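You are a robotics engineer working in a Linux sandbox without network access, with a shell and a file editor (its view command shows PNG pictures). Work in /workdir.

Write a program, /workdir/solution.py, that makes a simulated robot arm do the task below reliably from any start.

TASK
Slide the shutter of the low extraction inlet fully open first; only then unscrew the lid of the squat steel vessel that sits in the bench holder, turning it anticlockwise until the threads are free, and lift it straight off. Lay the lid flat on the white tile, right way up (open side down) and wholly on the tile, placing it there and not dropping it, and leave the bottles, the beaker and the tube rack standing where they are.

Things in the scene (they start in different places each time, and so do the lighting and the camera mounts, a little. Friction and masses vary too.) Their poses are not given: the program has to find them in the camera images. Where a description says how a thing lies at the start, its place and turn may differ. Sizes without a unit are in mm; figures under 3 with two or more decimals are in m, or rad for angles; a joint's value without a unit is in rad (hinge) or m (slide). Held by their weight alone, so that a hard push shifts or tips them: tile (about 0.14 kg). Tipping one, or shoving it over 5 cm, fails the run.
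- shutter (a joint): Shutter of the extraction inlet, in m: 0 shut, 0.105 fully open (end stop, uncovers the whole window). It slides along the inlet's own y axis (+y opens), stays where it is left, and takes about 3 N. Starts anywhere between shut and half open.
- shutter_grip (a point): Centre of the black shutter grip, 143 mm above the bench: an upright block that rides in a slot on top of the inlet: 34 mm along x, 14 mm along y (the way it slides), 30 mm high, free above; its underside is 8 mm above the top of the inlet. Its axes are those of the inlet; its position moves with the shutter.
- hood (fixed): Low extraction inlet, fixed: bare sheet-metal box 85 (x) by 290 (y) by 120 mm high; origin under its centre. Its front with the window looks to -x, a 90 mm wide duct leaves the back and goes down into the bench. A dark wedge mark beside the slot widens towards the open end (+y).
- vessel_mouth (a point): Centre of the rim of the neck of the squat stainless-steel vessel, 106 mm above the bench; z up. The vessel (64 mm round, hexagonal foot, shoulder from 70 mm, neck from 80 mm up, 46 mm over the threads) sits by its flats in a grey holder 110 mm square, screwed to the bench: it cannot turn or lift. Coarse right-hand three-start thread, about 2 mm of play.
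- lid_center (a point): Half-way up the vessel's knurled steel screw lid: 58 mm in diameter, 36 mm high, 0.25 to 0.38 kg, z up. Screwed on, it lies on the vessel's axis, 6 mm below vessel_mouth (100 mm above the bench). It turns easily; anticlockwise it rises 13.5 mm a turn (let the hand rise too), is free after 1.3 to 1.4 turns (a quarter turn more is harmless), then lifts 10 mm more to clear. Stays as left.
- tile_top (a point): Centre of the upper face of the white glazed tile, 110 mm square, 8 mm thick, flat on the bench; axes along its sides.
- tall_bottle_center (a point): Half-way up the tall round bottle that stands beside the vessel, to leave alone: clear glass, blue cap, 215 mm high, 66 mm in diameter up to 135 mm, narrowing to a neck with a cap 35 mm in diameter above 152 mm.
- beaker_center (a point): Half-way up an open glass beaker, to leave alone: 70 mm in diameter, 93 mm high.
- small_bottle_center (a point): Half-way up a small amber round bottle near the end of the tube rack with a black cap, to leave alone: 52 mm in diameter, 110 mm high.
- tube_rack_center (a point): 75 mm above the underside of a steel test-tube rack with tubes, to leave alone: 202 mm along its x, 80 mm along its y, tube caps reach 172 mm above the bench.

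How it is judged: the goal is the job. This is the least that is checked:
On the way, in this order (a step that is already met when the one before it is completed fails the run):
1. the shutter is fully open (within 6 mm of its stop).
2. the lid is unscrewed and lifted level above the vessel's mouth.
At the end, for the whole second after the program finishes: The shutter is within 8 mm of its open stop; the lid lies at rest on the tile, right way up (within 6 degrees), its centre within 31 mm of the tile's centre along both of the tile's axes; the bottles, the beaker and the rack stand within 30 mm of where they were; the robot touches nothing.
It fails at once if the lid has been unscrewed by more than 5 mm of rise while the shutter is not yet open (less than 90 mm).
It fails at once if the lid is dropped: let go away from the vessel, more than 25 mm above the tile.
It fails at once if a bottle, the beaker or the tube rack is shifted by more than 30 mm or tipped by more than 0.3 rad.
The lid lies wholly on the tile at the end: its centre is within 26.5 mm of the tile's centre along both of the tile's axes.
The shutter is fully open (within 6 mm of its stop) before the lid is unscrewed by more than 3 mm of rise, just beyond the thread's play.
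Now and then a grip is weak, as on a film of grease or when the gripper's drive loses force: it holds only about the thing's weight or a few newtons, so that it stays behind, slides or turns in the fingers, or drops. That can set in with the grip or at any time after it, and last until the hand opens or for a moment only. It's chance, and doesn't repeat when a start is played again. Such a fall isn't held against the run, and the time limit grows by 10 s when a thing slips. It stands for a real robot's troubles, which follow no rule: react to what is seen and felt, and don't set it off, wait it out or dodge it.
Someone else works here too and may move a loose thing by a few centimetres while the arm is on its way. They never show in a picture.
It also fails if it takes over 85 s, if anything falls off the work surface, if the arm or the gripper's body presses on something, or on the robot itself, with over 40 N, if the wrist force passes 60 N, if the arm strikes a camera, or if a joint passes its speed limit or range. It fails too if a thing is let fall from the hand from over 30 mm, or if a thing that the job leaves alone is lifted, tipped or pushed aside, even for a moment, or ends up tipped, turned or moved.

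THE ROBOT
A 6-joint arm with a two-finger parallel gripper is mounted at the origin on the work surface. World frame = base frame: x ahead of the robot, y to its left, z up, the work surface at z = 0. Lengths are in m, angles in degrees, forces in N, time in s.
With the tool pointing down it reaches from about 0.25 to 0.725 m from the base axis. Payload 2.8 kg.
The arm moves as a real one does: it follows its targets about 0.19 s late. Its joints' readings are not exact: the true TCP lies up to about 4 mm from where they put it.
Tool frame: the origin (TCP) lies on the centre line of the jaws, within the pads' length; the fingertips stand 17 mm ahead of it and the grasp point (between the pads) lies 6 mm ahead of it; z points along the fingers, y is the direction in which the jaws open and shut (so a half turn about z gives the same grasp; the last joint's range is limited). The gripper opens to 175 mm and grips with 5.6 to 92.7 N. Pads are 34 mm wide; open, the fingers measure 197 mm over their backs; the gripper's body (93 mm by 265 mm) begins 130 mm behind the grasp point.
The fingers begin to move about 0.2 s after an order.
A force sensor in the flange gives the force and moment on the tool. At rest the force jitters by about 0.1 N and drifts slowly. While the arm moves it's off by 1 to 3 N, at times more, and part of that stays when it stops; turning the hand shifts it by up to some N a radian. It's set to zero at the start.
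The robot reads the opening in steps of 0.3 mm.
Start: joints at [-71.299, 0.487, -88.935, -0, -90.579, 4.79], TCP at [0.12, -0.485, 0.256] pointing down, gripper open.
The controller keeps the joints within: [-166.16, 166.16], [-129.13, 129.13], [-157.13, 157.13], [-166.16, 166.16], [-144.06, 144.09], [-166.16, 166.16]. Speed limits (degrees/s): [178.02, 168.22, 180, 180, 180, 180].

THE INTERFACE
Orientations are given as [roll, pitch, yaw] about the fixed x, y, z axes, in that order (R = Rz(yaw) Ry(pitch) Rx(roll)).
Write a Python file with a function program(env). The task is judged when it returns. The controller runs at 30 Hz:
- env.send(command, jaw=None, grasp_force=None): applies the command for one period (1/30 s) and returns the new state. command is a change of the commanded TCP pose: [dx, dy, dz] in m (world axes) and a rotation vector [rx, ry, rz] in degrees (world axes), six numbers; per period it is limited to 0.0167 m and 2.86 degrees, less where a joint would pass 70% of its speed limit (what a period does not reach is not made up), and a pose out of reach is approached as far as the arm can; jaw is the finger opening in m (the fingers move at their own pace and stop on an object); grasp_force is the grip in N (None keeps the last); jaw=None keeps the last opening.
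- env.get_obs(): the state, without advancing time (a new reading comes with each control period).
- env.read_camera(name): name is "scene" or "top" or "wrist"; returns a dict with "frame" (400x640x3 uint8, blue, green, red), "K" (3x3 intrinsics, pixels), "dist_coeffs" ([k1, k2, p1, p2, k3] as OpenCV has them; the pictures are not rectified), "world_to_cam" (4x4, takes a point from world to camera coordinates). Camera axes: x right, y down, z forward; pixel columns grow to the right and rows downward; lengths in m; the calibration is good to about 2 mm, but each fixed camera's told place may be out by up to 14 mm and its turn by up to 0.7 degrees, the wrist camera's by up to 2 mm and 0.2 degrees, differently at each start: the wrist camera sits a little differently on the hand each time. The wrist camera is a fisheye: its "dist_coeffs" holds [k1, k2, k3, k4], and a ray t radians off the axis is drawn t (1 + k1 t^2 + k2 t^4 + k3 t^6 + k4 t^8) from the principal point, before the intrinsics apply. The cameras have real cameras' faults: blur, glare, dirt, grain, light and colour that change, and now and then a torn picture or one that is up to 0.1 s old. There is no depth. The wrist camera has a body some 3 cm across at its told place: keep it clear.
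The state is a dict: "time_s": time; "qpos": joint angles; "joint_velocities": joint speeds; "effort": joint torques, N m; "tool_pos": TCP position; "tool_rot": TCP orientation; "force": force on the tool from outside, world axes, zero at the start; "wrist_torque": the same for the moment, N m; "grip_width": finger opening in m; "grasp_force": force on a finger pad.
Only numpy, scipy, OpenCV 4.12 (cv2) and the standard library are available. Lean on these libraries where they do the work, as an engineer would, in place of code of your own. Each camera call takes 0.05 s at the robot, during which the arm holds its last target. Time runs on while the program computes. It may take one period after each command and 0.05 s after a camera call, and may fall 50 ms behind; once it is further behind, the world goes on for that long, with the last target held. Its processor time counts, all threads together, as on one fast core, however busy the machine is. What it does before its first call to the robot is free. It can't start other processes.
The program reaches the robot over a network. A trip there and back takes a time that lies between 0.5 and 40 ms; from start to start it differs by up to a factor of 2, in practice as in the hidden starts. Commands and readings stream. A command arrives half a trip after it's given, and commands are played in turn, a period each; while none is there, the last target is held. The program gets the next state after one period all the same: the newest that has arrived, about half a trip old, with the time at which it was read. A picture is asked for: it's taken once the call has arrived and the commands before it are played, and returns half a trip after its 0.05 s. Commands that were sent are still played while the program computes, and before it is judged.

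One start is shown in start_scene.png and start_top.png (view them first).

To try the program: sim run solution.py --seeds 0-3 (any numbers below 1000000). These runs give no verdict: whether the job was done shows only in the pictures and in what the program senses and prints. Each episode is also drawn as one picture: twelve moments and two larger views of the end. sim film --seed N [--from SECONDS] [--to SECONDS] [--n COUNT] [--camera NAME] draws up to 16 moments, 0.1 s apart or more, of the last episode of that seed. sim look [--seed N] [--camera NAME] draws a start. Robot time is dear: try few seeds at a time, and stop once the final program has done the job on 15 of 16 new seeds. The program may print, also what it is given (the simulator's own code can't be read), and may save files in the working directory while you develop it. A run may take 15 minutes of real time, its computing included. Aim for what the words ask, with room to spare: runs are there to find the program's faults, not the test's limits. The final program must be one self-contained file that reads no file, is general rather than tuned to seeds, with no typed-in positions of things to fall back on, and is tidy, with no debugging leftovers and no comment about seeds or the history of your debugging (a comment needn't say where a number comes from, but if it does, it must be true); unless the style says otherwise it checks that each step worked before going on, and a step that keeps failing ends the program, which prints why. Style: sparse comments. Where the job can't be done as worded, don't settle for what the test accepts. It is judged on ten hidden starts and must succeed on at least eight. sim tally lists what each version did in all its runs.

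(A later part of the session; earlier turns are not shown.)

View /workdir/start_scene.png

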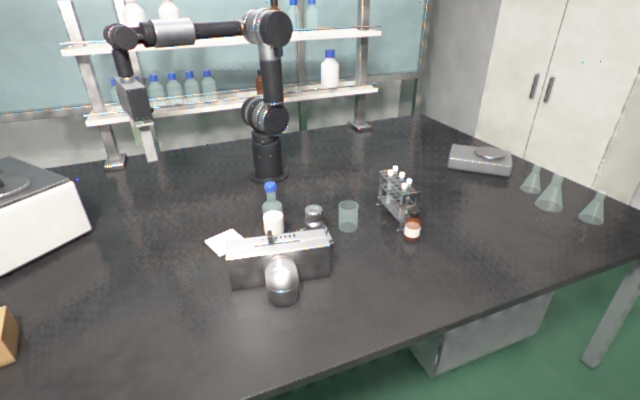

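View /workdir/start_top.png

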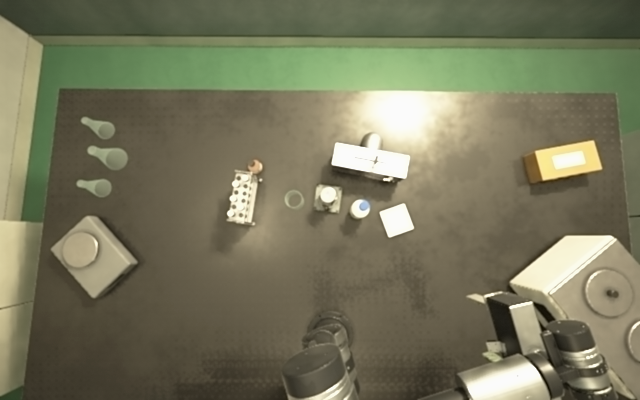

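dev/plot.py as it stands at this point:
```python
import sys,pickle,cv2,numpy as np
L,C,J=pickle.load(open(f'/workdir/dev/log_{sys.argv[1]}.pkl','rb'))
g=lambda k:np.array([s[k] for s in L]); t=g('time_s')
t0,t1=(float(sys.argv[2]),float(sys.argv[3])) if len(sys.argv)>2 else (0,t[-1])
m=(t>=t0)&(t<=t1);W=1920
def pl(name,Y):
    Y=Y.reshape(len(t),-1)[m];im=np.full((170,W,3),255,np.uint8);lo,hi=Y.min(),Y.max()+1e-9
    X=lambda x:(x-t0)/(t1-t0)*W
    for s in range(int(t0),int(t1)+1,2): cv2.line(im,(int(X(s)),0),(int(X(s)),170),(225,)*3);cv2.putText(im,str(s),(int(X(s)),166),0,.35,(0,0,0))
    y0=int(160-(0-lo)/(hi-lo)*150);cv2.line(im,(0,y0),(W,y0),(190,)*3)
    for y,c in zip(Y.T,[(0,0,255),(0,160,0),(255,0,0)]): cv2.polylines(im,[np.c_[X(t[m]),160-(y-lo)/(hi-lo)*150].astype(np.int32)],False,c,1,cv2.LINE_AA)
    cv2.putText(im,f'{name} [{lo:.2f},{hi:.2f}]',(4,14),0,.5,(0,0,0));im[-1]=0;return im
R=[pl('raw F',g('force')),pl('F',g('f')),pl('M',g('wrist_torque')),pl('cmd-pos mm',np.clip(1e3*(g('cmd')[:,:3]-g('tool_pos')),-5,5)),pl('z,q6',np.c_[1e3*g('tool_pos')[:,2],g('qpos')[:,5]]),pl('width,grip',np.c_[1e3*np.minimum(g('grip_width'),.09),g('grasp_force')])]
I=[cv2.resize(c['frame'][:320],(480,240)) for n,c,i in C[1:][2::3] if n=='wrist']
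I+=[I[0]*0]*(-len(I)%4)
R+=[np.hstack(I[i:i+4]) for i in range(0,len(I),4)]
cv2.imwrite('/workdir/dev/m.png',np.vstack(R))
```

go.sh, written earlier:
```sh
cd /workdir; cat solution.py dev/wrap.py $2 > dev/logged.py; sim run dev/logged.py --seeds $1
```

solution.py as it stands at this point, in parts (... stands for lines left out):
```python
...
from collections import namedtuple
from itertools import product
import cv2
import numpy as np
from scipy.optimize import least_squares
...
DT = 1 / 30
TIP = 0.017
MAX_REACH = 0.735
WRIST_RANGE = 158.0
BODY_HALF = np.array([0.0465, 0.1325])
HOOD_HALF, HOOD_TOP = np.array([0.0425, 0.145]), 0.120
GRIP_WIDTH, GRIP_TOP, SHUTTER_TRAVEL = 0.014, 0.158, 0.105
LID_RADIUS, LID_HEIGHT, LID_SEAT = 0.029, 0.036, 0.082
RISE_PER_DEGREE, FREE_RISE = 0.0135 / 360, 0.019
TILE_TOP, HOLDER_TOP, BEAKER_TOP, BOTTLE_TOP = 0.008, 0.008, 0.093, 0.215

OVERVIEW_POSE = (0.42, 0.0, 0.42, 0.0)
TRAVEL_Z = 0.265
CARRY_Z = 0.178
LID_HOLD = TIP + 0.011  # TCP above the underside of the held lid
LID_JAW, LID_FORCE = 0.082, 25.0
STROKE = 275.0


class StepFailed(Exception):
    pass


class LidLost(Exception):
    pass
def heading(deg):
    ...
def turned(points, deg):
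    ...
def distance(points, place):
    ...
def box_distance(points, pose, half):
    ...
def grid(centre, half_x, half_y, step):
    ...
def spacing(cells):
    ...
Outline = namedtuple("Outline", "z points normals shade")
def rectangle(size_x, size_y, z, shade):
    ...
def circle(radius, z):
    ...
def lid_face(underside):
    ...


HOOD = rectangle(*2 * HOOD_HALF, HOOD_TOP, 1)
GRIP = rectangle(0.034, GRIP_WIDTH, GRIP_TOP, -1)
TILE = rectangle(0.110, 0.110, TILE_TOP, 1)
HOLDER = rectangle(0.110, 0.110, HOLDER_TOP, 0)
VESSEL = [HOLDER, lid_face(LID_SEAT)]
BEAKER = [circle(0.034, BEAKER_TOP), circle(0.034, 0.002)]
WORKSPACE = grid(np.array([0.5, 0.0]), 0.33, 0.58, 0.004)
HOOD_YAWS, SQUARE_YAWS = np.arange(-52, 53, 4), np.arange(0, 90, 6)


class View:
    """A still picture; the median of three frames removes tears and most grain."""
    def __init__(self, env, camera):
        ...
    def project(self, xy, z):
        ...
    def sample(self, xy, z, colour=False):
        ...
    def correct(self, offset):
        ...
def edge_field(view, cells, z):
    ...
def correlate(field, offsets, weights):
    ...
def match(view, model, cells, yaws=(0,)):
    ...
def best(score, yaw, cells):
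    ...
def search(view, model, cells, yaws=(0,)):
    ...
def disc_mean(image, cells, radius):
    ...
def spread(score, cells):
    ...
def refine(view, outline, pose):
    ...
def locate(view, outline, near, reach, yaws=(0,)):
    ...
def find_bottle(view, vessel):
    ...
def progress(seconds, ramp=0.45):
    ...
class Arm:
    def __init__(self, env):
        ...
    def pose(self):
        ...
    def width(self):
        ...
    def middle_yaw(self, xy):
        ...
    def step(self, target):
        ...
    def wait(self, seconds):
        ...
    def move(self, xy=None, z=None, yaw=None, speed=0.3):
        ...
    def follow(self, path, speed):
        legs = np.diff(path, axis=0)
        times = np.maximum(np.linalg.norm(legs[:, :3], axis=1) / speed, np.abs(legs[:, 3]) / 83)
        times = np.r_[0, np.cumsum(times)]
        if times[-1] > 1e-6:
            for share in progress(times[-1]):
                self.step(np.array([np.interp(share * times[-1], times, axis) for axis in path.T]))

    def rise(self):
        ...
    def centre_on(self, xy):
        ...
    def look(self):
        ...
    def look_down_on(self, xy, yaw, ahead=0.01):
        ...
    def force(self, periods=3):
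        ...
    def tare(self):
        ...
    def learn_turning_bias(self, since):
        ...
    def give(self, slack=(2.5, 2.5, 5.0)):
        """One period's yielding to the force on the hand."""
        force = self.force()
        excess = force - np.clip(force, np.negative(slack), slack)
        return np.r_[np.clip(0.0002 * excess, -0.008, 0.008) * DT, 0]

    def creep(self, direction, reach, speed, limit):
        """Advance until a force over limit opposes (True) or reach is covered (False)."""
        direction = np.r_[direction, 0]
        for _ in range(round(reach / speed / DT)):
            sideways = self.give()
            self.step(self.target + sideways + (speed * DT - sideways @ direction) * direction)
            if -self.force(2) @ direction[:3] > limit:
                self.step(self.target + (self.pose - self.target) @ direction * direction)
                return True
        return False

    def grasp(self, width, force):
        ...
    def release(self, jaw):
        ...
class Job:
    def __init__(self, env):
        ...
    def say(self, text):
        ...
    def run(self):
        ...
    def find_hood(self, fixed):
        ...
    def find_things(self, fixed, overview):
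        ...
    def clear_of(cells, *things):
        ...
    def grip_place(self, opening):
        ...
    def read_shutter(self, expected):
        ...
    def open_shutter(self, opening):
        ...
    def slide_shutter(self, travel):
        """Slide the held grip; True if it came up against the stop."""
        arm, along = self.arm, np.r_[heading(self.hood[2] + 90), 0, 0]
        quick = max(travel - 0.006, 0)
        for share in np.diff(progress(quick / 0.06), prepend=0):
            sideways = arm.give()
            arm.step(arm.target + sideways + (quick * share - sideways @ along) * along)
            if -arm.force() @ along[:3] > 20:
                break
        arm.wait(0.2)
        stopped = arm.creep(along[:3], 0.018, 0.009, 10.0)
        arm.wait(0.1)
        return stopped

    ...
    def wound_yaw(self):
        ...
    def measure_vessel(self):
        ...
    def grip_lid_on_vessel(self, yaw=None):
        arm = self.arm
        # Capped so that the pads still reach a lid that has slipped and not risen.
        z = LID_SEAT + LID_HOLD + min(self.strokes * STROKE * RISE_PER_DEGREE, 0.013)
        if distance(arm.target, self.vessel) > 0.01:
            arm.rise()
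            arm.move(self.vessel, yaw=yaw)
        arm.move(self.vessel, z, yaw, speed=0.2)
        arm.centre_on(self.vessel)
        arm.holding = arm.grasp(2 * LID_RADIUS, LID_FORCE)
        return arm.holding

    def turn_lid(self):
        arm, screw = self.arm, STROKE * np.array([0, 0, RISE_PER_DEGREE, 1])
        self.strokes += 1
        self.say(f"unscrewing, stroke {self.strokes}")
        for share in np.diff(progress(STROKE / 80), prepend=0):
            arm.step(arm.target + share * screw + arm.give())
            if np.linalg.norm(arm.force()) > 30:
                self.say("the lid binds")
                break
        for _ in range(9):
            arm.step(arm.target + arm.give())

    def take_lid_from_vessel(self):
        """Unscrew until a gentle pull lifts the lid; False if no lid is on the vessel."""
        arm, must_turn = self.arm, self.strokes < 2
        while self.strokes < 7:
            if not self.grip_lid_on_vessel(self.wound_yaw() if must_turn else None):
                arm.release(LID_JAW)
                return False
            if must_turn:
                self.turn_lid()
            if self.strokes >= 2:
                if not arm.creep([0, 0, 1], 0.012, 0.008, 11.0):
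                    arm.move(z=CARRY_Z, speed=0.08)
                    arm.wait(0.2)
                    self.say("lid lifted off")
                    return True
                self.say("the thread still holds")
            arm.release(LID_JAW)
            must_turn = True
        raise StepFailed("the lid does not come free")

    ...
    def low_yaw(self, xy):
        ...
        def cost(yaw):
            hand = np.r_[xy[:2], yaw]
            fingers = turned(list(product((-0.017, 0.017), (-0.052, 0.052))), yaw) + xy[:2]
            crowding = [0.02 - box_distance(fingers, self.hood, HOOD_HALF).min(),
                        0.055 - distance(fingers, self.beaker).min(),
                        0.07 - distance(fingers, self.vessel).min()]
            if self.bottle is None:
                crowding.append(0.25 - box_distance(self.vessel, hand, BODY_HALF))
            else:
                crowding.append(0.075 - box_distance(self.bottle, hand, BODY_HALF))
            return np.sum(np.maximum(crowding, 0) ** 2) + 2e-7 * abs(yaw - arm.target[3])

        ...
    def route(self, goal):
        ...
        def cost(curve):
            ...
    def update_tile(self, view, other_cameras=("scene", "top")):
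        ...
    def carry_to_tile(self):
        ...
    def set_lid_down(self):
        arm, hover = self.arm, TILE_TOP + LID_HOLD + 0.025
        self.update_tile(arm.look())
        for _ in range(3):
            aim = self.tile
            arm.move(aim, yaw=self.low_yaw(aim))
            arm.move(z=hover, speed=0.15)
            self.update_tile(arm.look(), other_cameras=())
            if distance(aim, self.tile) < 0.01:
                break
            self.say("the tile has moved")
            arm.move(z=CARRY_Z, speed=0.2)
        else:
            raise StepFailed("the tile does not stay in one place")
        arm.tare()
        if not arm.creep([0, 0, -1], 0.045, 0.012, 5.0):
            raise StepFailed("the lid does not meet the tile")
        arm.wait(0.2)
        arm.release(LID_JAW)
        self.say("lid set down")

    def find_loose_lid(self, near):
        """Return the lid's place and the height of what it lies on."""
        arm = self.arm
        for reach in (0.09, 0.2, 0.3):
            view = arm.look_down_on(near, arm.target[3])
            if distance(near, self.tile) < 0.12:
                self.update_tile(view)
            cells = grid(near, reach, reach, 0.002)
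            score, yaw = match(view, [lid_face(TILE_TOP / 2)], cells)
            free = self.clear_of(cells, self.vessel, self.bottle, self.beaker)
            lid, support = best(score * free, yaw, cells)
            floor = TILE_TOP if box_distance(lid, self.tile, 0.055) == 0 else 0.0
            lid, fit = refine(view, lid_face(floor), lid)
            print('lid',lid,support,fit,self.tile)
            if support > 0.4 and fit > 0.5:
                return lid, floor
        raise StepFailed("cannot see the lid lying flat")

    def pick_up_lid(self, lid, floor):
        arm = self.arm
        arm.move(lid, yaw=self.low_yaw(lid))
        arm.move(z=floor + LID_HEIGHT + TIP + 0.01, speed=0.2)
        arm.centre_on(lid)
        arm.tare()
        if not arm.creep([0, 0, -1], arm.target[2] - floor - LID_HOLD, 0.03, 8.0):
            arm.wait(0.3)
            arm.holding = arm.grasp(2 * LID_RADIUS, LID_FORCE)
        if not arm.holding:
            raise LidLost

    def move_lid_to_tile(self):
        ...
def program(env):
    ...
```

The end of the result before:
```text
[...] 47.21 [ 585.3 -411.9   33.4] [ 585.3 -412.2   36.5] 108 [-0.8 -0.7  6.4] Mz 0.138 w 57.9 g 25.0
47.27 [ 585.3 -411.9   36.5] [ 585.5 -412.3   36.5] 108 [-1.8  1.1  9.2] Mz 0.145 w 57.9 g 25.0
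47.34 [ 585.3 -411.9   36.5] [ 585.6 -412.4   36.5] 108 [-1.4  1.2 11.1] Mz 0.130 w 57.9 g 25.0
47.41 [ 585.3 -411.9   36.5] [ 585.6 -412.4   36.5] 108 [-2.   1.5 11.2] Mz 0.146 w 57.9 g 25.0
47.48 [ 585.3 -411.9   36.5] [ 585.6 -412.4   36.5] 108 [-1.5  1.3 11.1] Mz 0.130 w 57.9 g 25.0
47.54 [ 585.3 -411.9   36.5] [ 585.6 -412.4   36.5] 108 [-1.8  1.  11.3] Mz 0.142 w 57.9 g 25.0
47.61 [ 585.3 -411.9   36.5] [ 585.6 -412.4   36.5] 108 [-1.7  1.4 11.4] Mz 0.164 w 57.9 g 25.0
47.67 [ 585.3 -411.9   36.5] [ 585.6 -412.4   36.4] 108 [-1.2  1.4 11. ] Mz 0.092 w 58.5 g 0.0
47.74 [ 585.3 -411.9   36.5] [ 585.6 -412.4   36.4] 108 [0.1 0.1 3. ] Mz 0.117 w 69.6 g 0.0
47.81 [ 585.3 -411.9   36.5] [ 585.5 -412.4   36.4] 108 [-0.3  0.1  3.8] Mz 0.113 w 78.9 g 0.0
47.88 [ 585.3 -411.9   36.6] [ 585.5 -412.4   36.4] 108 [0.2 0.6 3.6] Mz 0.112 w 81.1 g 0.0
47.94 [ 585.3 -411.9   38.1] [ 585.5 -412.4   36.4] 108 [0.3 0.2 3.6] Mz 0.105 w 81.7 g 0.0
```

```bash
cd /workdir; cat > dev/t3.py <<'E'
import pickle,cv2,numpy as np
L,C,J=pickle.load(open('dev/log_7639.pkl','rb'))
W=[(c,L[i-1]) for n,c,i in C[1:][2::3] if n=='wrist']
R=[]
for k in (2,5,7,1):
    c,s=W[k]; print(s['grip_width'])
    im=cv2.resize((255*(c['frame'][195:320]/255)**.7).astype('uint8'),None,fx=3,fy=3,interpolation=cv2.INTER_CUBIC)
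    R.append(im)
cv2.imwrite('dev/m.png',np.vstack(R))
E
python3 dev/t3.py; sim film --seed 0 --from 23.2 --to 26.5 --n 6 --camera scene
```

View /workdir/dev/m.png

```text
0.040068
0.057876
0.08204399999999999
0.099852
picture: /workdir/pics/part_0_0.png
```

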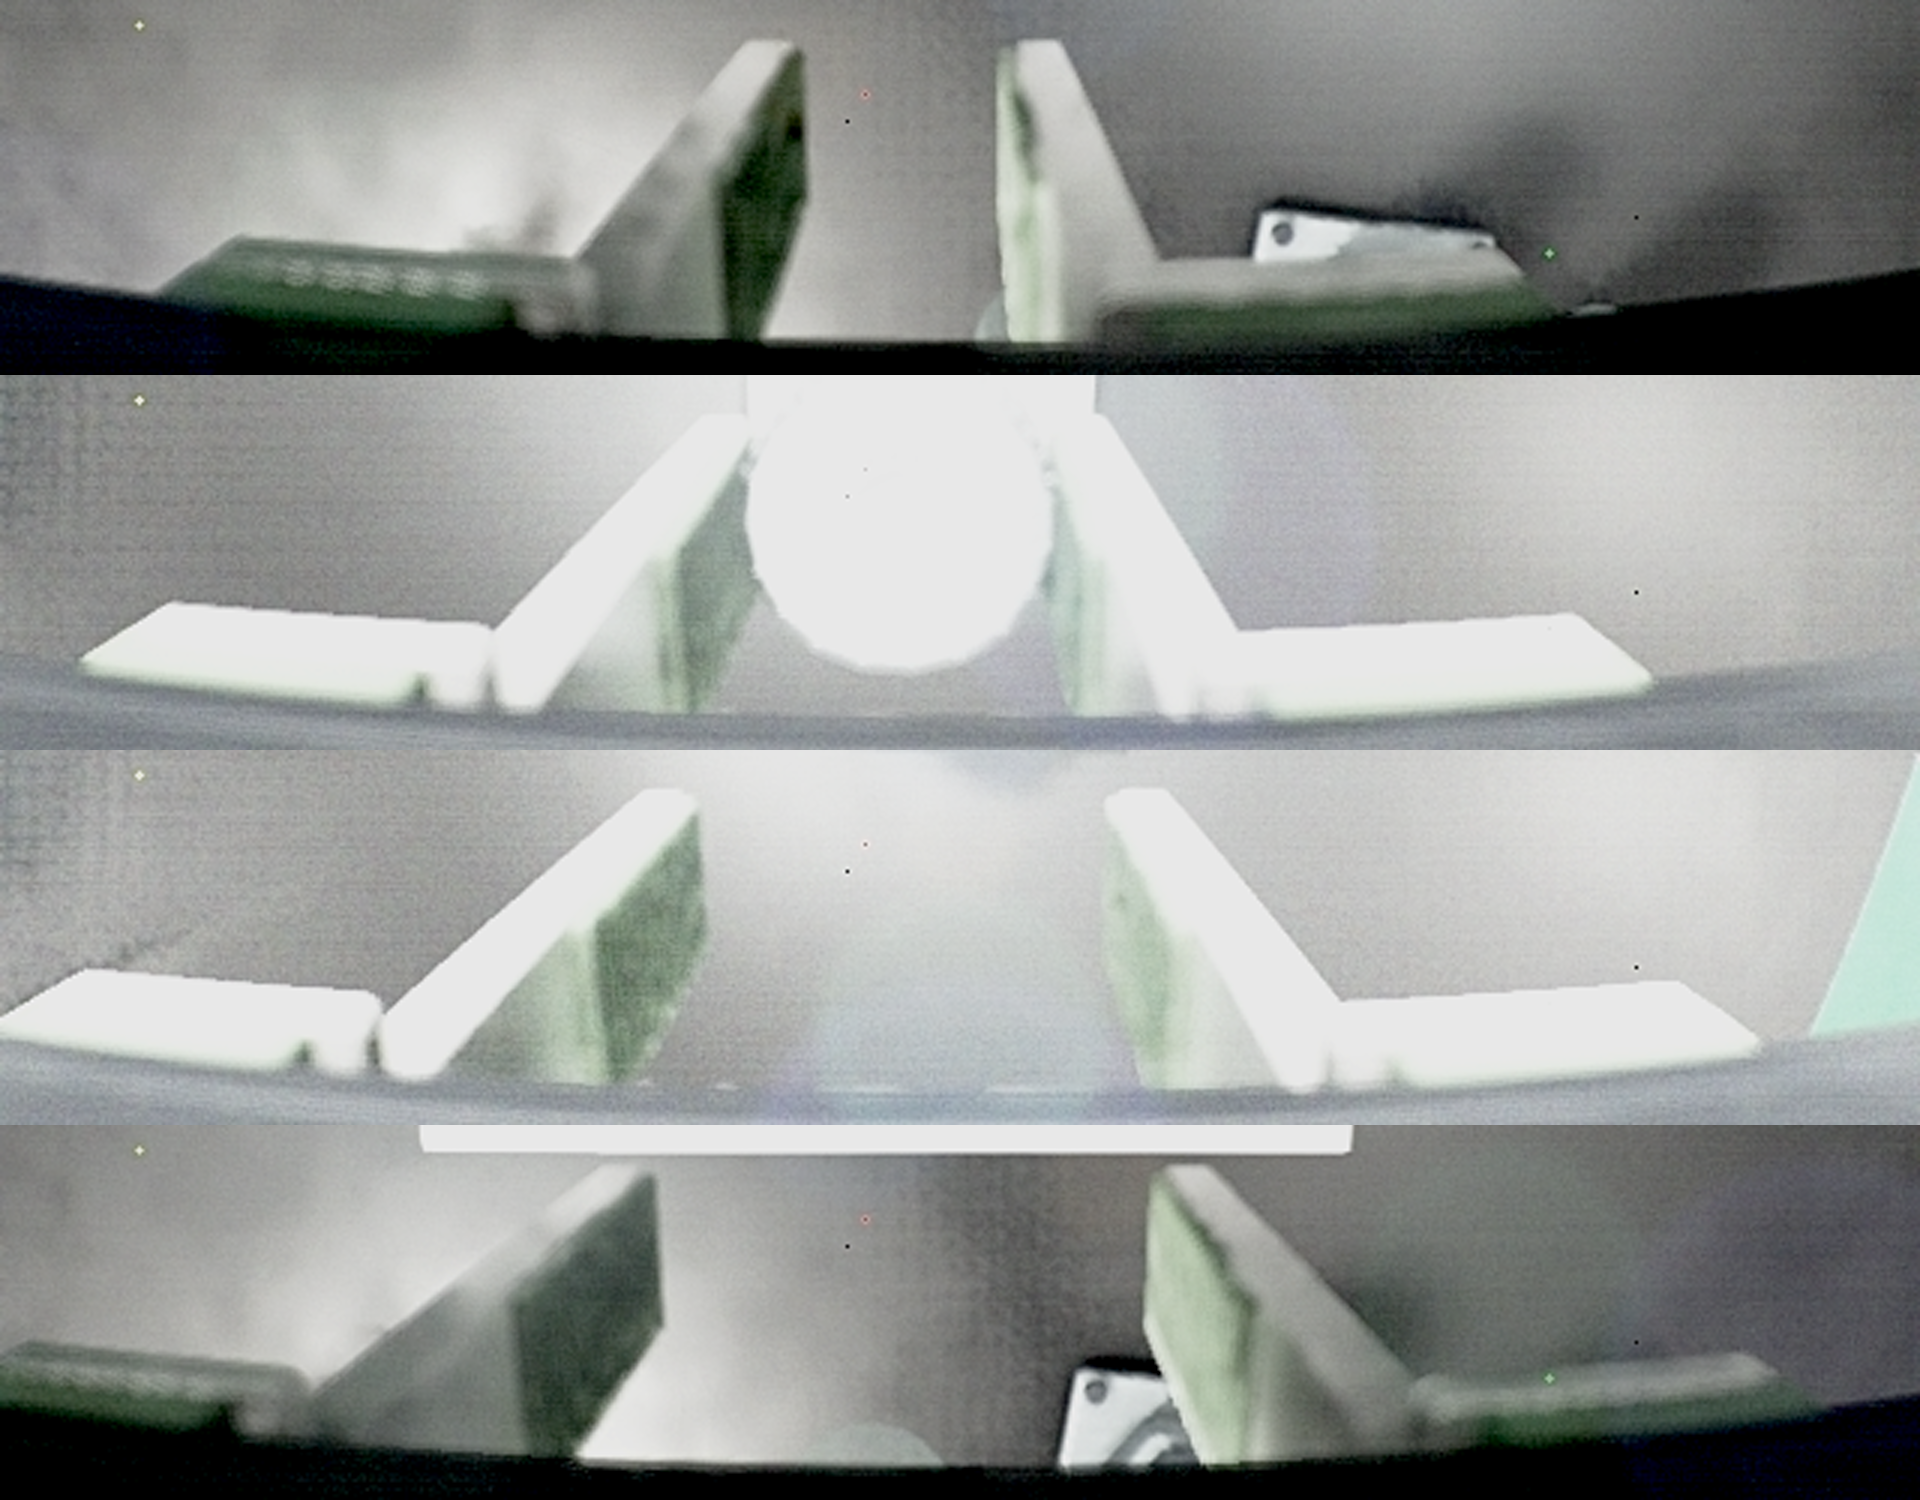

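```bash
cd /workdir; cat >> dev/t3.py <<'E'
from scipy.spatial.transform import Rotation as Rot
T=np.eye(4);T[:3,:3]=Rot.from_euler('xyz',s['tool_rot'],degrees=True).as_matrix();T[:3,3]=s['tool_pos']
M=np.linalg.inv(c['world_to_cam']@T)
w=np.array([.040068,.057876,.082044,.099852])
for P in ([(238,236),(172,227),(88,218),(28,215)],[(1495,248),(1577,239),(1681,232),(1757,227)],[(748,41),(703,40),(646,39),(603,40)]):
    P=np.array(P)/3+[0,195]
    r=cv2.fisheye.undistortPoints(P[None],c['K'],c['dist_coeffs'])[0]; r=np.c_[r,np.ones(4)]@M[:3,:3].T; r/=r[:,2:]
    d=abs(np.polyfit(r[:,1],w/2,1)[0]); print((M[:3,3]+d*r).round(4))
E
python3 dev/t3.py
```

```text
0.040068
0.057876
0.08204399999999999
0.099852
[[ 0.026  -0.0596 -0.1222]
 [ 0.0264 -0.0681 -0.1222]
 [ 0.0265 -0.08   -0.1222]
 [ 0.0261 -0.0895 -0.1222]]
[[ 0.0278  0.0595 -0.1265]
 [ 0.0281  0.068  -0.1265]
 [ 0.028   0.0799 -0.1265]
 [ 0.0278  0.0894 -0.1265]]
[[ 0.0153 -0.0301  0.0166]
 [ 0.0155 -0.0393  0.0166]
 [ 0.0157 -0.0511  0.0166]
 [ 0.0155 -0.0601  0.0166]]
```

```bash
cd /workdir; python3 - <<'E'
s=open('solution.py').read()
def rep(a,b):
    global s
    assert s.count(a)==1,a
    s=s.replace(a,b)
rep("""                self.step(self.target + (self.pose - self.target) @ direction * direction)
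                return True
""","""                self.step(self.target + (self.pose - self.target) @ direction * direction)
                self.wait(0.2)
                if -self.force() @ direction[:3] > 0.6 * limit:
                    return True
""")
rep("""        for _ in range(round(reach / speed / DT)):
            sideways""","""        end = self.target @ direction + reach
        while self.target @ direction < end:
            sideways""")
rep("""        stopped = arm.creep(along[:3], 0.018, 0.009, 10.0)
        arm.wait(0.1)
        return stopped
""","""        return arm.creep(along[:3], 0.018, 0.009, 10.0)
""")
rep("""        arm.wait(0.2)
        arm.release(LID_JAW)
        self.say("lid set down")""","""        arm.release(LID_JAW)
        self.say("lid set down")""")
rep("LID_HOLD + 0.025","LID_HOLD + 0.018")
rep("0.0002 * excess","0.0003 * excess")
rep("""        for share in np.diff(progress(STROKE / 80)""","""        arm.step(arm.target + [0, 0, 0.0025, 0])  # joint friction makes a slow rise start late
        for share in np.diff(progress(STROKE / 80)""")
rep("""                if not arm.creep([0, 0, 1], 0.012, 0.008, 11.0):""","""                if not (arm.creep(UP, 0.010, 0.008, 11.0) or arm.creep(UP, 0.018, 0.03, 11.0)):""")
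rep("STROKE = 275.0\n","STROKE = 275.0\nUP, DOWN = (0, 0, 1), (0, 0, -1)\n")
s=s.replace("creep([0, 0, -1],","creep(DOWN,")
open('solution.py','w').write(s)
E
cat > dev/extra.py <<'E'

_f=Job.find_loose_lid
def _g(self,near):
    arm=self.arm; y=arm.target[3]
    for d in(0.17,-0.17):
        arm.look_down_on(near[:2]+d*heading(y+90),y); View(self.env,'scene');View(self.env,'top')
    return _f(self,near)
Job.find_loose_lid=_g
E
bash dev/go.sh 1,34,37,8 dev/extra.py | tee dev/out
```

```text
seed 1: ran (56.82 s, 1.26 s of it while the program computed)
  peaks (forces smoothed over 0.04 s; joint_speed as a share of its limit): {'wrist_N': 14.14, 'joint_speed': 0.47}
  printed:
      5.5 s  shutter at 16 mm, sliding it
     15.9 s  shutter open at 104.3 mm, stop felt: True
     24.2 s  unscrewing, stroke 1
     33.9 s  unscrewing, stroke 2
     40.9 s  lid lifted off
     48.1 s  lid set down
    lid [ 0.5075  0.336  -0.    ] 0.7685660719871521 0.75 [ 0.5103  0.3361 73.6271]
     55.3 s  done: the lid lies 3 mm from the tile's centre
    log 79655 H(650.2,-39.9,2|1.00) H(650.3,-39.7,2|1.00) V(492.6,-2.9,23|0.98) V(498.3,-4.1,23|0.98) T(510.1,336.1,74|1.00) T(510.6,335.3,73|1.00) T(510.3,336.1,74|1.00) bottle [0.418 0.112 0.   ] beaker [ 0.526 -0.132  0.   ]
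seed 34: ran (56.19 s, 1.4 s of it while the program computed)
  peaks (forces smoothed over 0.04 s; joint_speed as a share of its limit): {'wrist_N': 12.02, 'joint_speed': 0.47}
  printed:
      5.6 s  shutter at 38 mm, sliding it
     14.7 s  shutter open at 105.7 mm, stop felt: True
     23.5 s  unscrewing, stroke 1
     33.2 s  unscrewing, stroke 2
     40.1 s  lid lifted off
     47.5 s  lid set down
    lid [ 0.5617 -0.3704  0.    ] 0.5956025123596191 0.7916666666666666 [ 0.5605 -0.3688 19.2288]
     54.6 s  done: the lid lies 2 mm from the tile's centre
    log 21007 H(606.0,191.7,17|0.98) H(606.0,191.8,17|0.98) V(545.8,-71.5,8|0.92) V(550.1,-70.7,8|0.96) T(560.1,-368.5,19|1.00) T(559.7,-368.6,19|1.00) T(560.5,-368.8,19|1.00) bottle [ 0.53  -0.202  0.   ] beaker [0.506 0.06  0.   ]
seed 37: ran (58.33 s, 1.29 s of it while the program computed)
  peaks (forces smoothed over 0.04 s; joint_speed as a share of its limit): {'wrist_N': 12.47, 'joint_speed': 0.47}
  printed:
      5.8 s  shutter at 13 mm, sliding it
     15.1 s  shutter open at 104.3 mm, stop felt: True
     23.3 s  unscrewing, stroke 1
     33.0 s  unscrewing, stroke 2
     40.0 s  lid lifted off
     47.9 s  lid set down
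    lid [0.4136 0.425  0.    ] 0.303286075592041 0.5 [ 0.4141  0.4252 80.3331]
    lid [ 0.4132  0.4266 -0.    ] 0.29438814520835876 0.4166666666666667 [ 0.4142  0.4251 80.3725]
    lid [0.3818 0.2288 0.    ] 0.347541481256485 0.35135135135135137 [ 0.4142  0.4251 80.3687]
     56.7 s  stopped: cannot see the lid lying flat
    log 9189 H(688.9,-133.9,5|0.99) H(688.8,-133.4,5|0.99) V(547.5,-41.9,11|0.98) V(549.0,-42.3,11|0.99) T(414.3,424.8,80|1.00) T(414.4,424.5,80|1.00) T(414.1,425.2,80|0.99) T(414.2,425.1,80|0.99) T(414.2,425.1,80|0.99) bottle [ 0.544 -0.174  0.   ] beaker [0.5   0.086 0.   ]
seed 8: ran (56.33 s, 1.34 s of it while the program computed)
  peaks (forces smoothed over 0.04 s; joint_speed as a share of its limit): {'wrist_N': 14.04, 'joint_speed': 0.47}; upsets: ['tile was moved 16 mm at 41.4 s']
  printed:
      5.7 s  shutter at 9 mm, sliding it
     15.0 s  shutter open at 105.7 mm, stop felt: True
     23.5 s  unscrewing, stroke 1
     33.2 s  unscrewing, stroke 2
     40.1 s  lid lifted off
     47.4 s  lid set down
    lid [ 0.5027 -0.2626  0.    ] 0.6064744591712952 0.7916666666666666 [ 0.5038 -0.2615 79.0291]
     54.8 s  done: the lid lies 1 mm from the tile's centre
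    log 52141 H(693.0,98.0,10|1.00) H(692.7,97.7,10|1.00) V(577.3,-34.1,15|0.99) V(580.4,-33.2,15|0.98) T(503.6,-261.6,79|1.00) T(502.8,-261.5,79|1.00) T(503.8,-261.5,79|1.00) bottle [ 0.588 -0.166  0.   ] beaker [0.518 0.086 0.   ]
seed 1 drawn, picture: /workdir/pics/film_10_1.png
seed 8 drawn, picture: /workdir/pics/film_10_8.png
seed 34 drawn, picture: /workdir/pics/film_10_34.png
seed 37 drawn, picture: /workdir/pics/film_10_37.png
4 run
```

```bash
cd /workdir; cat > dev/lib.py <<'E'
import sys,pickle; sys.path.insert(0,'/workdir')
from solution import *
np.set_printoptions(precision=4,suppress=True,linewidth=170)
class Fake:
    def __init__(s,c): s.c=list(c)
    def read_camera(s,n): return s.c.pop(0)[1]
def load(tag):
    L,C,J=pickle.load(open(f'/workdir/dev/log_{tag}.pkl','rb')); C=C[1:]
    return L,[(C[i][0],View(Fake(C[i:i+3]),C[i][0]),C[i][2]) for i in range(0,len(C)-2,3)],J
E
cat > dev/t4.py <<'E'
from lib import *
R=[]
for tag in (79655,21007,9189,52141):
    L,V,J=load(tag); row=[]
    for n,v,i in V[8:16]:
        if n!='wrist': v.correct(J['camera_errors'][n])
        u=v.project(J['tile'][:2],0.02); k=150 if n=='wrist' else 60
        row.append(cv2.resize(cv2.getRectSubPix(v.colour,(k,k),tuple(map(float,u))),(240,240),interpolation=cv2.INTER_CUBIC))
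        cells=grid(J['tile'],0.12,0.12,0.002); out=[]
        for m in([lid_face(0.008)],[lid_face(0.008),circle(0.029,0.009)]):
            sc,y=match(v,m,cells); p,q=best(sc,y,cells); out+=[(1e3*(p-J['tile'])[:2]).round(),round(q,2),round(float(sc[distance(cells,p)>0.012].max()),2)]
        print(tag,n,*out)
    R.append(np.hstack(row))
cv2.imwrite('/workdir/dev/m.png',np.vstack(R).astype('uint8'))
E
python3 dev/t4.py
```

View /workdir/dev/m.png

```text
79655 wrist [0. 4.] 0.64 0.58 [ 0. -6.] 0.53 0.39
79655 wrist [-4.  0.] 0.89 0.63 [-4.  0.] 0.74 0.53
79655 scene [-4.  0.] 0.78 0.58 [-4.  0.] 0.67 0.45
79655 top [ 22. -46.] 0.58 0.49 [ 22. -46.] 0.54 0.38
79655 wrist [-2. -2.] 0.75 0.53 [-2. -2.] 0.54 0.38
79655 scene [-4.  0.] 0.78 0.58 [-4.  0.] 0.66 0.45
79655 top [ 20. -44.] 0.38 0.36 [ 22. -38.] 0.33 0.31
79655 wrist [-4.  2.] 0.82 0.6 [-4. -2.] 0.7 0.57
21007 wrist [ 0. -6.] 0.72 0.44 [ 0. -8.] 0.55 0.34
21007 wrist [2. 0.] 0.6 0.51 [2. 0.] 0.5 0.39
21007 scene [42. -2.] 0.62 0.56 [-8. -2.] 0.58 0.38
21007 top [-50.  34.] 0.4 0.39 [-48.  28.] 0.31 0.29
21007 wrist [0. 0.] 0.72 0.57 [ 2. -2.] 0.56 0.47
21007 scene [40. -2.] 0.63 0.55 [-8. -2.] 0.58 0.39
21007 top [-56. -52.] 0.4 0.35 [-56. -54.] 0.32 0.28
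21007 wrist [-2. -2.] 0.62 0.6 [-2. -2.] 0.6 0.55
9189 wrist [ 0. -4.] 0.56 0.25 [ 0. -4.] 0.42 0.32
9189 wrist [18. 14.] 0.28 0.27 [-90.   4.] 0.25 0.25
9189 scene [14. -6.] 0.73 0.57 [12. -6.] 0.61 0.42
9189 top [ 28. -48.] 0.32 0.26 [ 30. -42.] 0.25 0.21
9189 wrist [-18. -14.] 0.3 0.28 [40. 28.] 0.28 0.2
9189 scene [14. -6.] 0.73 0.57 [12. -6.] 0.61 0.42
9189 top [ 28. -48.] 0.33 0.25 [ 30. -42.] 0.27 0.18
9189 wrist [ 0. -2.] 0.31 0.3 [0. 2.] 0.29 0.26
52141 wrist [-4. -4.] 0.69 0.41 [-4. -4.] 0.56 0.35
52141 wrist [ 0. -2.] 0.88 0.55 [ 0. -2.] 0.69 0.52
52141 scene [-8. 12.] 0.71 0.56 [-8. 12.] 0.63 0.35
52141 top [-6.  0.] 0.55 0.46 [-12.  -2.] 0.46 0.39
52141 wrist [16. -2.] 0.37 0.35 [0. 0.] 0.28 0.27
52141 scene [-8. 12.] 0.71 0.55 [-8. 12.] 0.62 0.35
52141 top [-6.  0.] 0.59 0.47 [-12.  -2.] 0.47 0.41
52141 wrist [-2.  2.] 0.64 0.51 [ 0. -2.] 0.6 0.49
```

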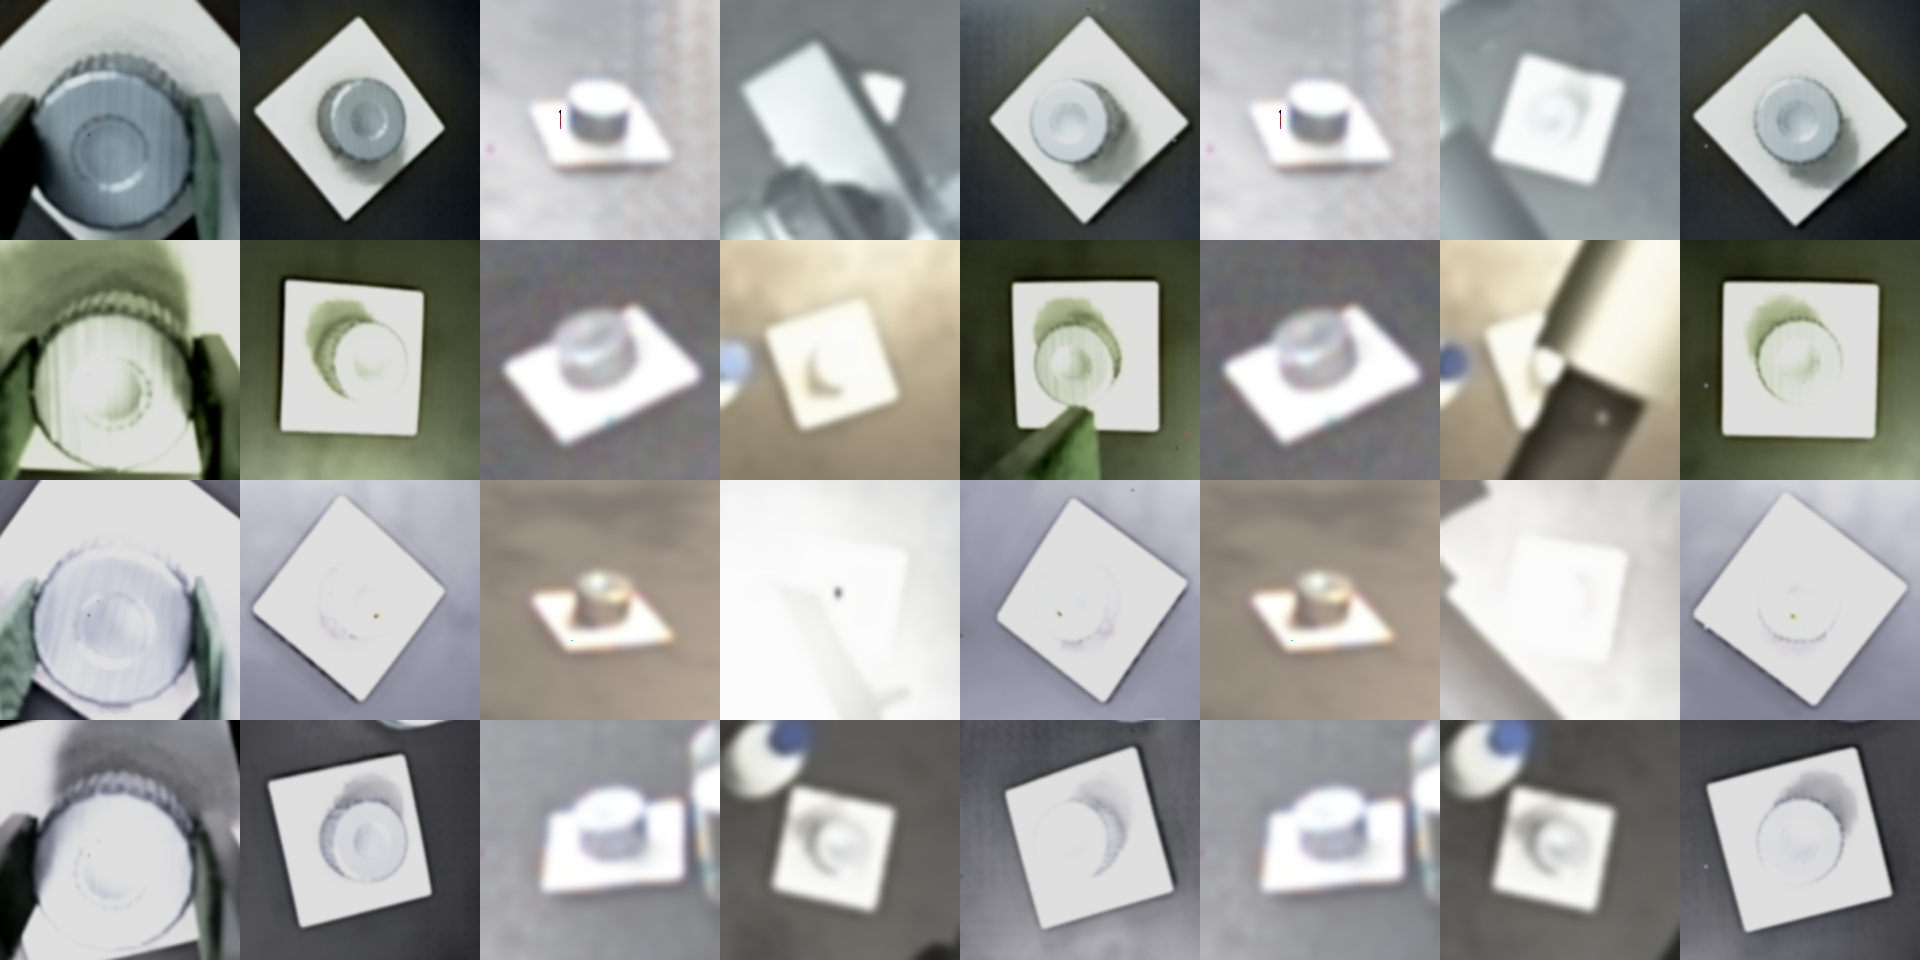

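```bash
cd /workdir; python3 - <<'E'
s=open('solution.py').read()
def rep(a,b):
    global s
    assert s.count(a)==1,a
    s=s.replace(a,b)
a=s.index("    def find_loose_lid"); b=s.index("    def pick_up_lid")
s=s[:a]+'''    def side_view(self):
        """The scene camera's picture, aligned on the tile."""
        view = View(self.env, "scene").correct(self.camera_errors["scene"])
        seen, support = search(view, [TILE], grid(self.tile, 0.11, 0.11, 0.002), [self.tile[2]])
        return view.correct((seen - self.tile)[:2]) if support > 0.5 else view

    def find_loose_lid(self, near):
        """Return the lid's place and the height of what it lies on."""
        arm = self.arm
        for reach, ahead in ((0.1, 0.01), (0.3, 0.08), (0.3, -0.08)):
            view = arm.look_down_on(near, arm.target[3], ahead)
            if distance(near, self.tile) < 0.12:
                self.update_tile(view)
            # From above, the lid can be white on white; from the side it shows darker.
            cells = grid(near, reach, reach, 0.002)
            above, yaw = match(view, LOOSE_LID[:1], cells)
            beside, _ = match(self.side_view(), LOOSE_LID, cells)
            score = above + (beside + spread(beside, 5)) / 2 - 0.5 * distance(cells, near)
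            free = self.clear_of(cells, self.vessel, self.bottle, self.beaker)
            lid, support = best(score * free, yaw, cells)
            print('lid',lid,support)
            if support > 0.7:
                floor = TILE_TOP if box_distance(lid, self.tile, 0.055) == 0 else 0.0
                fitted, fit = refine(view, lid_face(floor), lid)
                return fitted if fit > 0.6 else lid, floor
        raise StepFailed("cannot see the lid lying flat")

'''+s[b:]
rep("BEAKER = [","LOOSE_LID = [lid_face(TILE_TOP), circle(LID_RADIUS, TILE_TOP)]\nBEAKER = [")
rep("""                        0.07 - distance(fingers, self.vessel).min()]""","""                        0.07 - distance(fingers, self.vessel).min(),
                        0.04 - box_distance(self.grip_place(SHUTTER_TRAVEL), hand, BODY_HALF)]""")
rep("""        if distance(arm.target, self.vessel) > 0.01:
            arm.rise()
            arm.move(self.vessel, yaw=yaw)
        arm.move(self.vessel, z, yaw, speed=0.2)
""","""        arm.move(self.vessel, yaw=yaw)
        if self.strokes and arm.target[2] > z + 0.015:  # a lid that fell back may lie askew
            arm.tare()
            arm.creep(DOWN, arm.target[2] - z, 0.025, 8.0)
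        else:
            arm.move(z=z, speed=0.2)
""")
rep("if times[-1] > 1e-6:","if times[-1] > 1e-3:")
open('solution.py','w').write(s)
E
cat > dev/f_drop.py <<'E'

_send=_Env.send
def send(s,c,jaw=None,f=None):
    j=s.job
    if j.arm.holding and not getattr(s,'done',0) and distance(j.arm.pose,j.vessel)>0.12: jaw=0.064; s.n=getattr(s,'n',0)+1; s.done=s.n>8
    return _send(s,c,jaw,f)
_Env.send=send
E
cat > dev/f_turn.py <<'E'

_send=_Env.send
def send(s,c,jaw=None,f=None):
    j=s.job
    if j.arm.holding and j.strokes==1 and j.arm.state['qpos'][5]<100: jaw=0.066
    if j.arm.holding and not getattr(s,'done',0) and j.arm.pose[2]>0.15: jaw=0.064; s.n=getattr(s,'n',0)+1; s.done=s.n>25
    return _send(s,c,jaw,f)
_Env.send=send
E
bash dev/go.sh 0,12 dev/f_drop.py; bash dev/go.sh 2 dev/f_turn.py | tee dev/out;  python3 dev/plot.py $(grep -oP 'log \K\d+' dev/out) 20 70
```

View /workdir/dev/m.png

```text
seed 0: ran (64.42 s, 1.19 s of it while the program computed)
  peaks (forces smoothed over 0.04 s; joint_speed as a share of its limit): {'wrist_N': 12.64, 'joint_speed': 0.47}
  printed:
      5.7 s  shutter at 43 mm, sliding it
     14.6 s  shutter open at 105.0 mm, stop felt: True
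     23.3 s  unscrewing, stroke 1
     33.5 s  unscrewing, stroke 2
     40.5 s  lid lifted off
     42.0 s  the lid slipped from the fingers
    lid [ 0.5328 -0.3458  0.    ] 0.8399475911310308
     44.4 s  picking the lid up again
     57.3 s  lid set down
    lid [ 0.5856 -0.4173  0.    ] 0.6854817609786987
    lid [ 0.5856 -0.4173  0.    ] 0.6157536845207214
    lid [ 0.5836 -0.4193  0.    ] 0.6460455527689087
     62.6 s  stopped: cannot see the lid lying flat
    log 7639 H(691.6,50.8,-16|1.00) H(691.7,50.8,-16|1.00) V(445.0,-4.1,65|0.98) V(450.2,-2.9,65|0.98) T(585.7,-413.2,19|0.88) T(585.4,-413.0,19|1.00) T(585.4,-413.1,19|1.00) T(585.3,-413.5,19|1.00) T(585.8,-413.0,19|0.99) T(585.1,-413.7,19|1.00) bottle [ 0.386 -0.116  0.   ] beaker [0.482 0.126 0.   ]
seed 12: ran (60.8 s, 1.02 s of it while the program computed)
  peaks (forces smoothed over 0.04 s; joint_speed as a share of its limit): {'wrist_N': 14.97, 'joint_speed': 0.47}
  printed:
      5.6 s  shutter at 5 mm, sliding it
     15.1 s  shutter open at 105.0 mm, stop felt: True
     23.5 s  unscrewing, stroke 1
     33.7 s  unscrewing, stroke 2
     40.6 s  lid lifted off
     42.2 s  the lid slipped from the fingers
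    lid [ 0.5375 -0.2179  0.    ] 1.2051285580317939
     44.6 s  picking the lid up again
     56.8 s  lid set down
    lid [ 0.4404 -0.2851  0.    ] 1.204484667396184
     59.0 s  done: the lid lies 1 mm from the tile's centre
    log 93419 H(688.2,67.7,21|1.00) H(688.0,67.6,21|0.99) V(479.3,33.7,74|0.97) V(481.7,33.1,74|0.99) T(442.1,-282.8,1|1.00) T(442.0,-282.7,1|1.00) T(441.9,-283.0,1|1.00) T(442.2,-282.9,1|1.00) bottle [ 0.426 -0.084  0.   ] beaker [0.506 0.168 0.   ]
seed 0 drawn, picture: /workdir/pics/film_12_0.png
seed 12 drawn, picture: /workdir/pics/film_12_12.png
2 run
seed 2: ran (70.83 s, 1.23 s of it while the program computed)
  peaks (forces smoothed over 0.04 s; joint_speed as a share of its limit): {'wrist_N': 21.77, 'joint_speed': 0.47}; upsets: ['tile was moved 19 mm at 60.3 s']
  printed:
      5.5 s  shutter at 21 mm, sliding it
     14.9 s  shutter open at 105.0 mm, stop felt: True
     23.3 s  unscrewing, stroke 1
     33.5 s  unscrewing, stroke 2
     38.1 s  the thread still holds
     44.1 s  unscrewing, stroke 3
     51.0 s  lid lifted off
     51.1 s  the lid slipped from the fingers
     58.6 s  lid lifted off
     66.8 s  lid set down
    lid [ 0.6032 -0.3537  0.    ] 0.7643945475574694
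     69.1 s  done: the lid lies 3 mm from the tile's centre
    log 59328 H(625.5,48.0,-18|0.98) H(625.3,48.2,-18|0.98) V(440.1,74.3,69|0.99) V(443.5,78.5,69|0.99) T(600.8,-351.2,22|1.00) T(600.5,-351.7,22|1.00) T(601.4,-351.8,22|1.00) bottle [ 0.372 -0.038  0.   ] beaker [0.474 0.206 0.   ]
seed 2 drawn, picture: /workdir/pics/film_13_2.png
1 run
```

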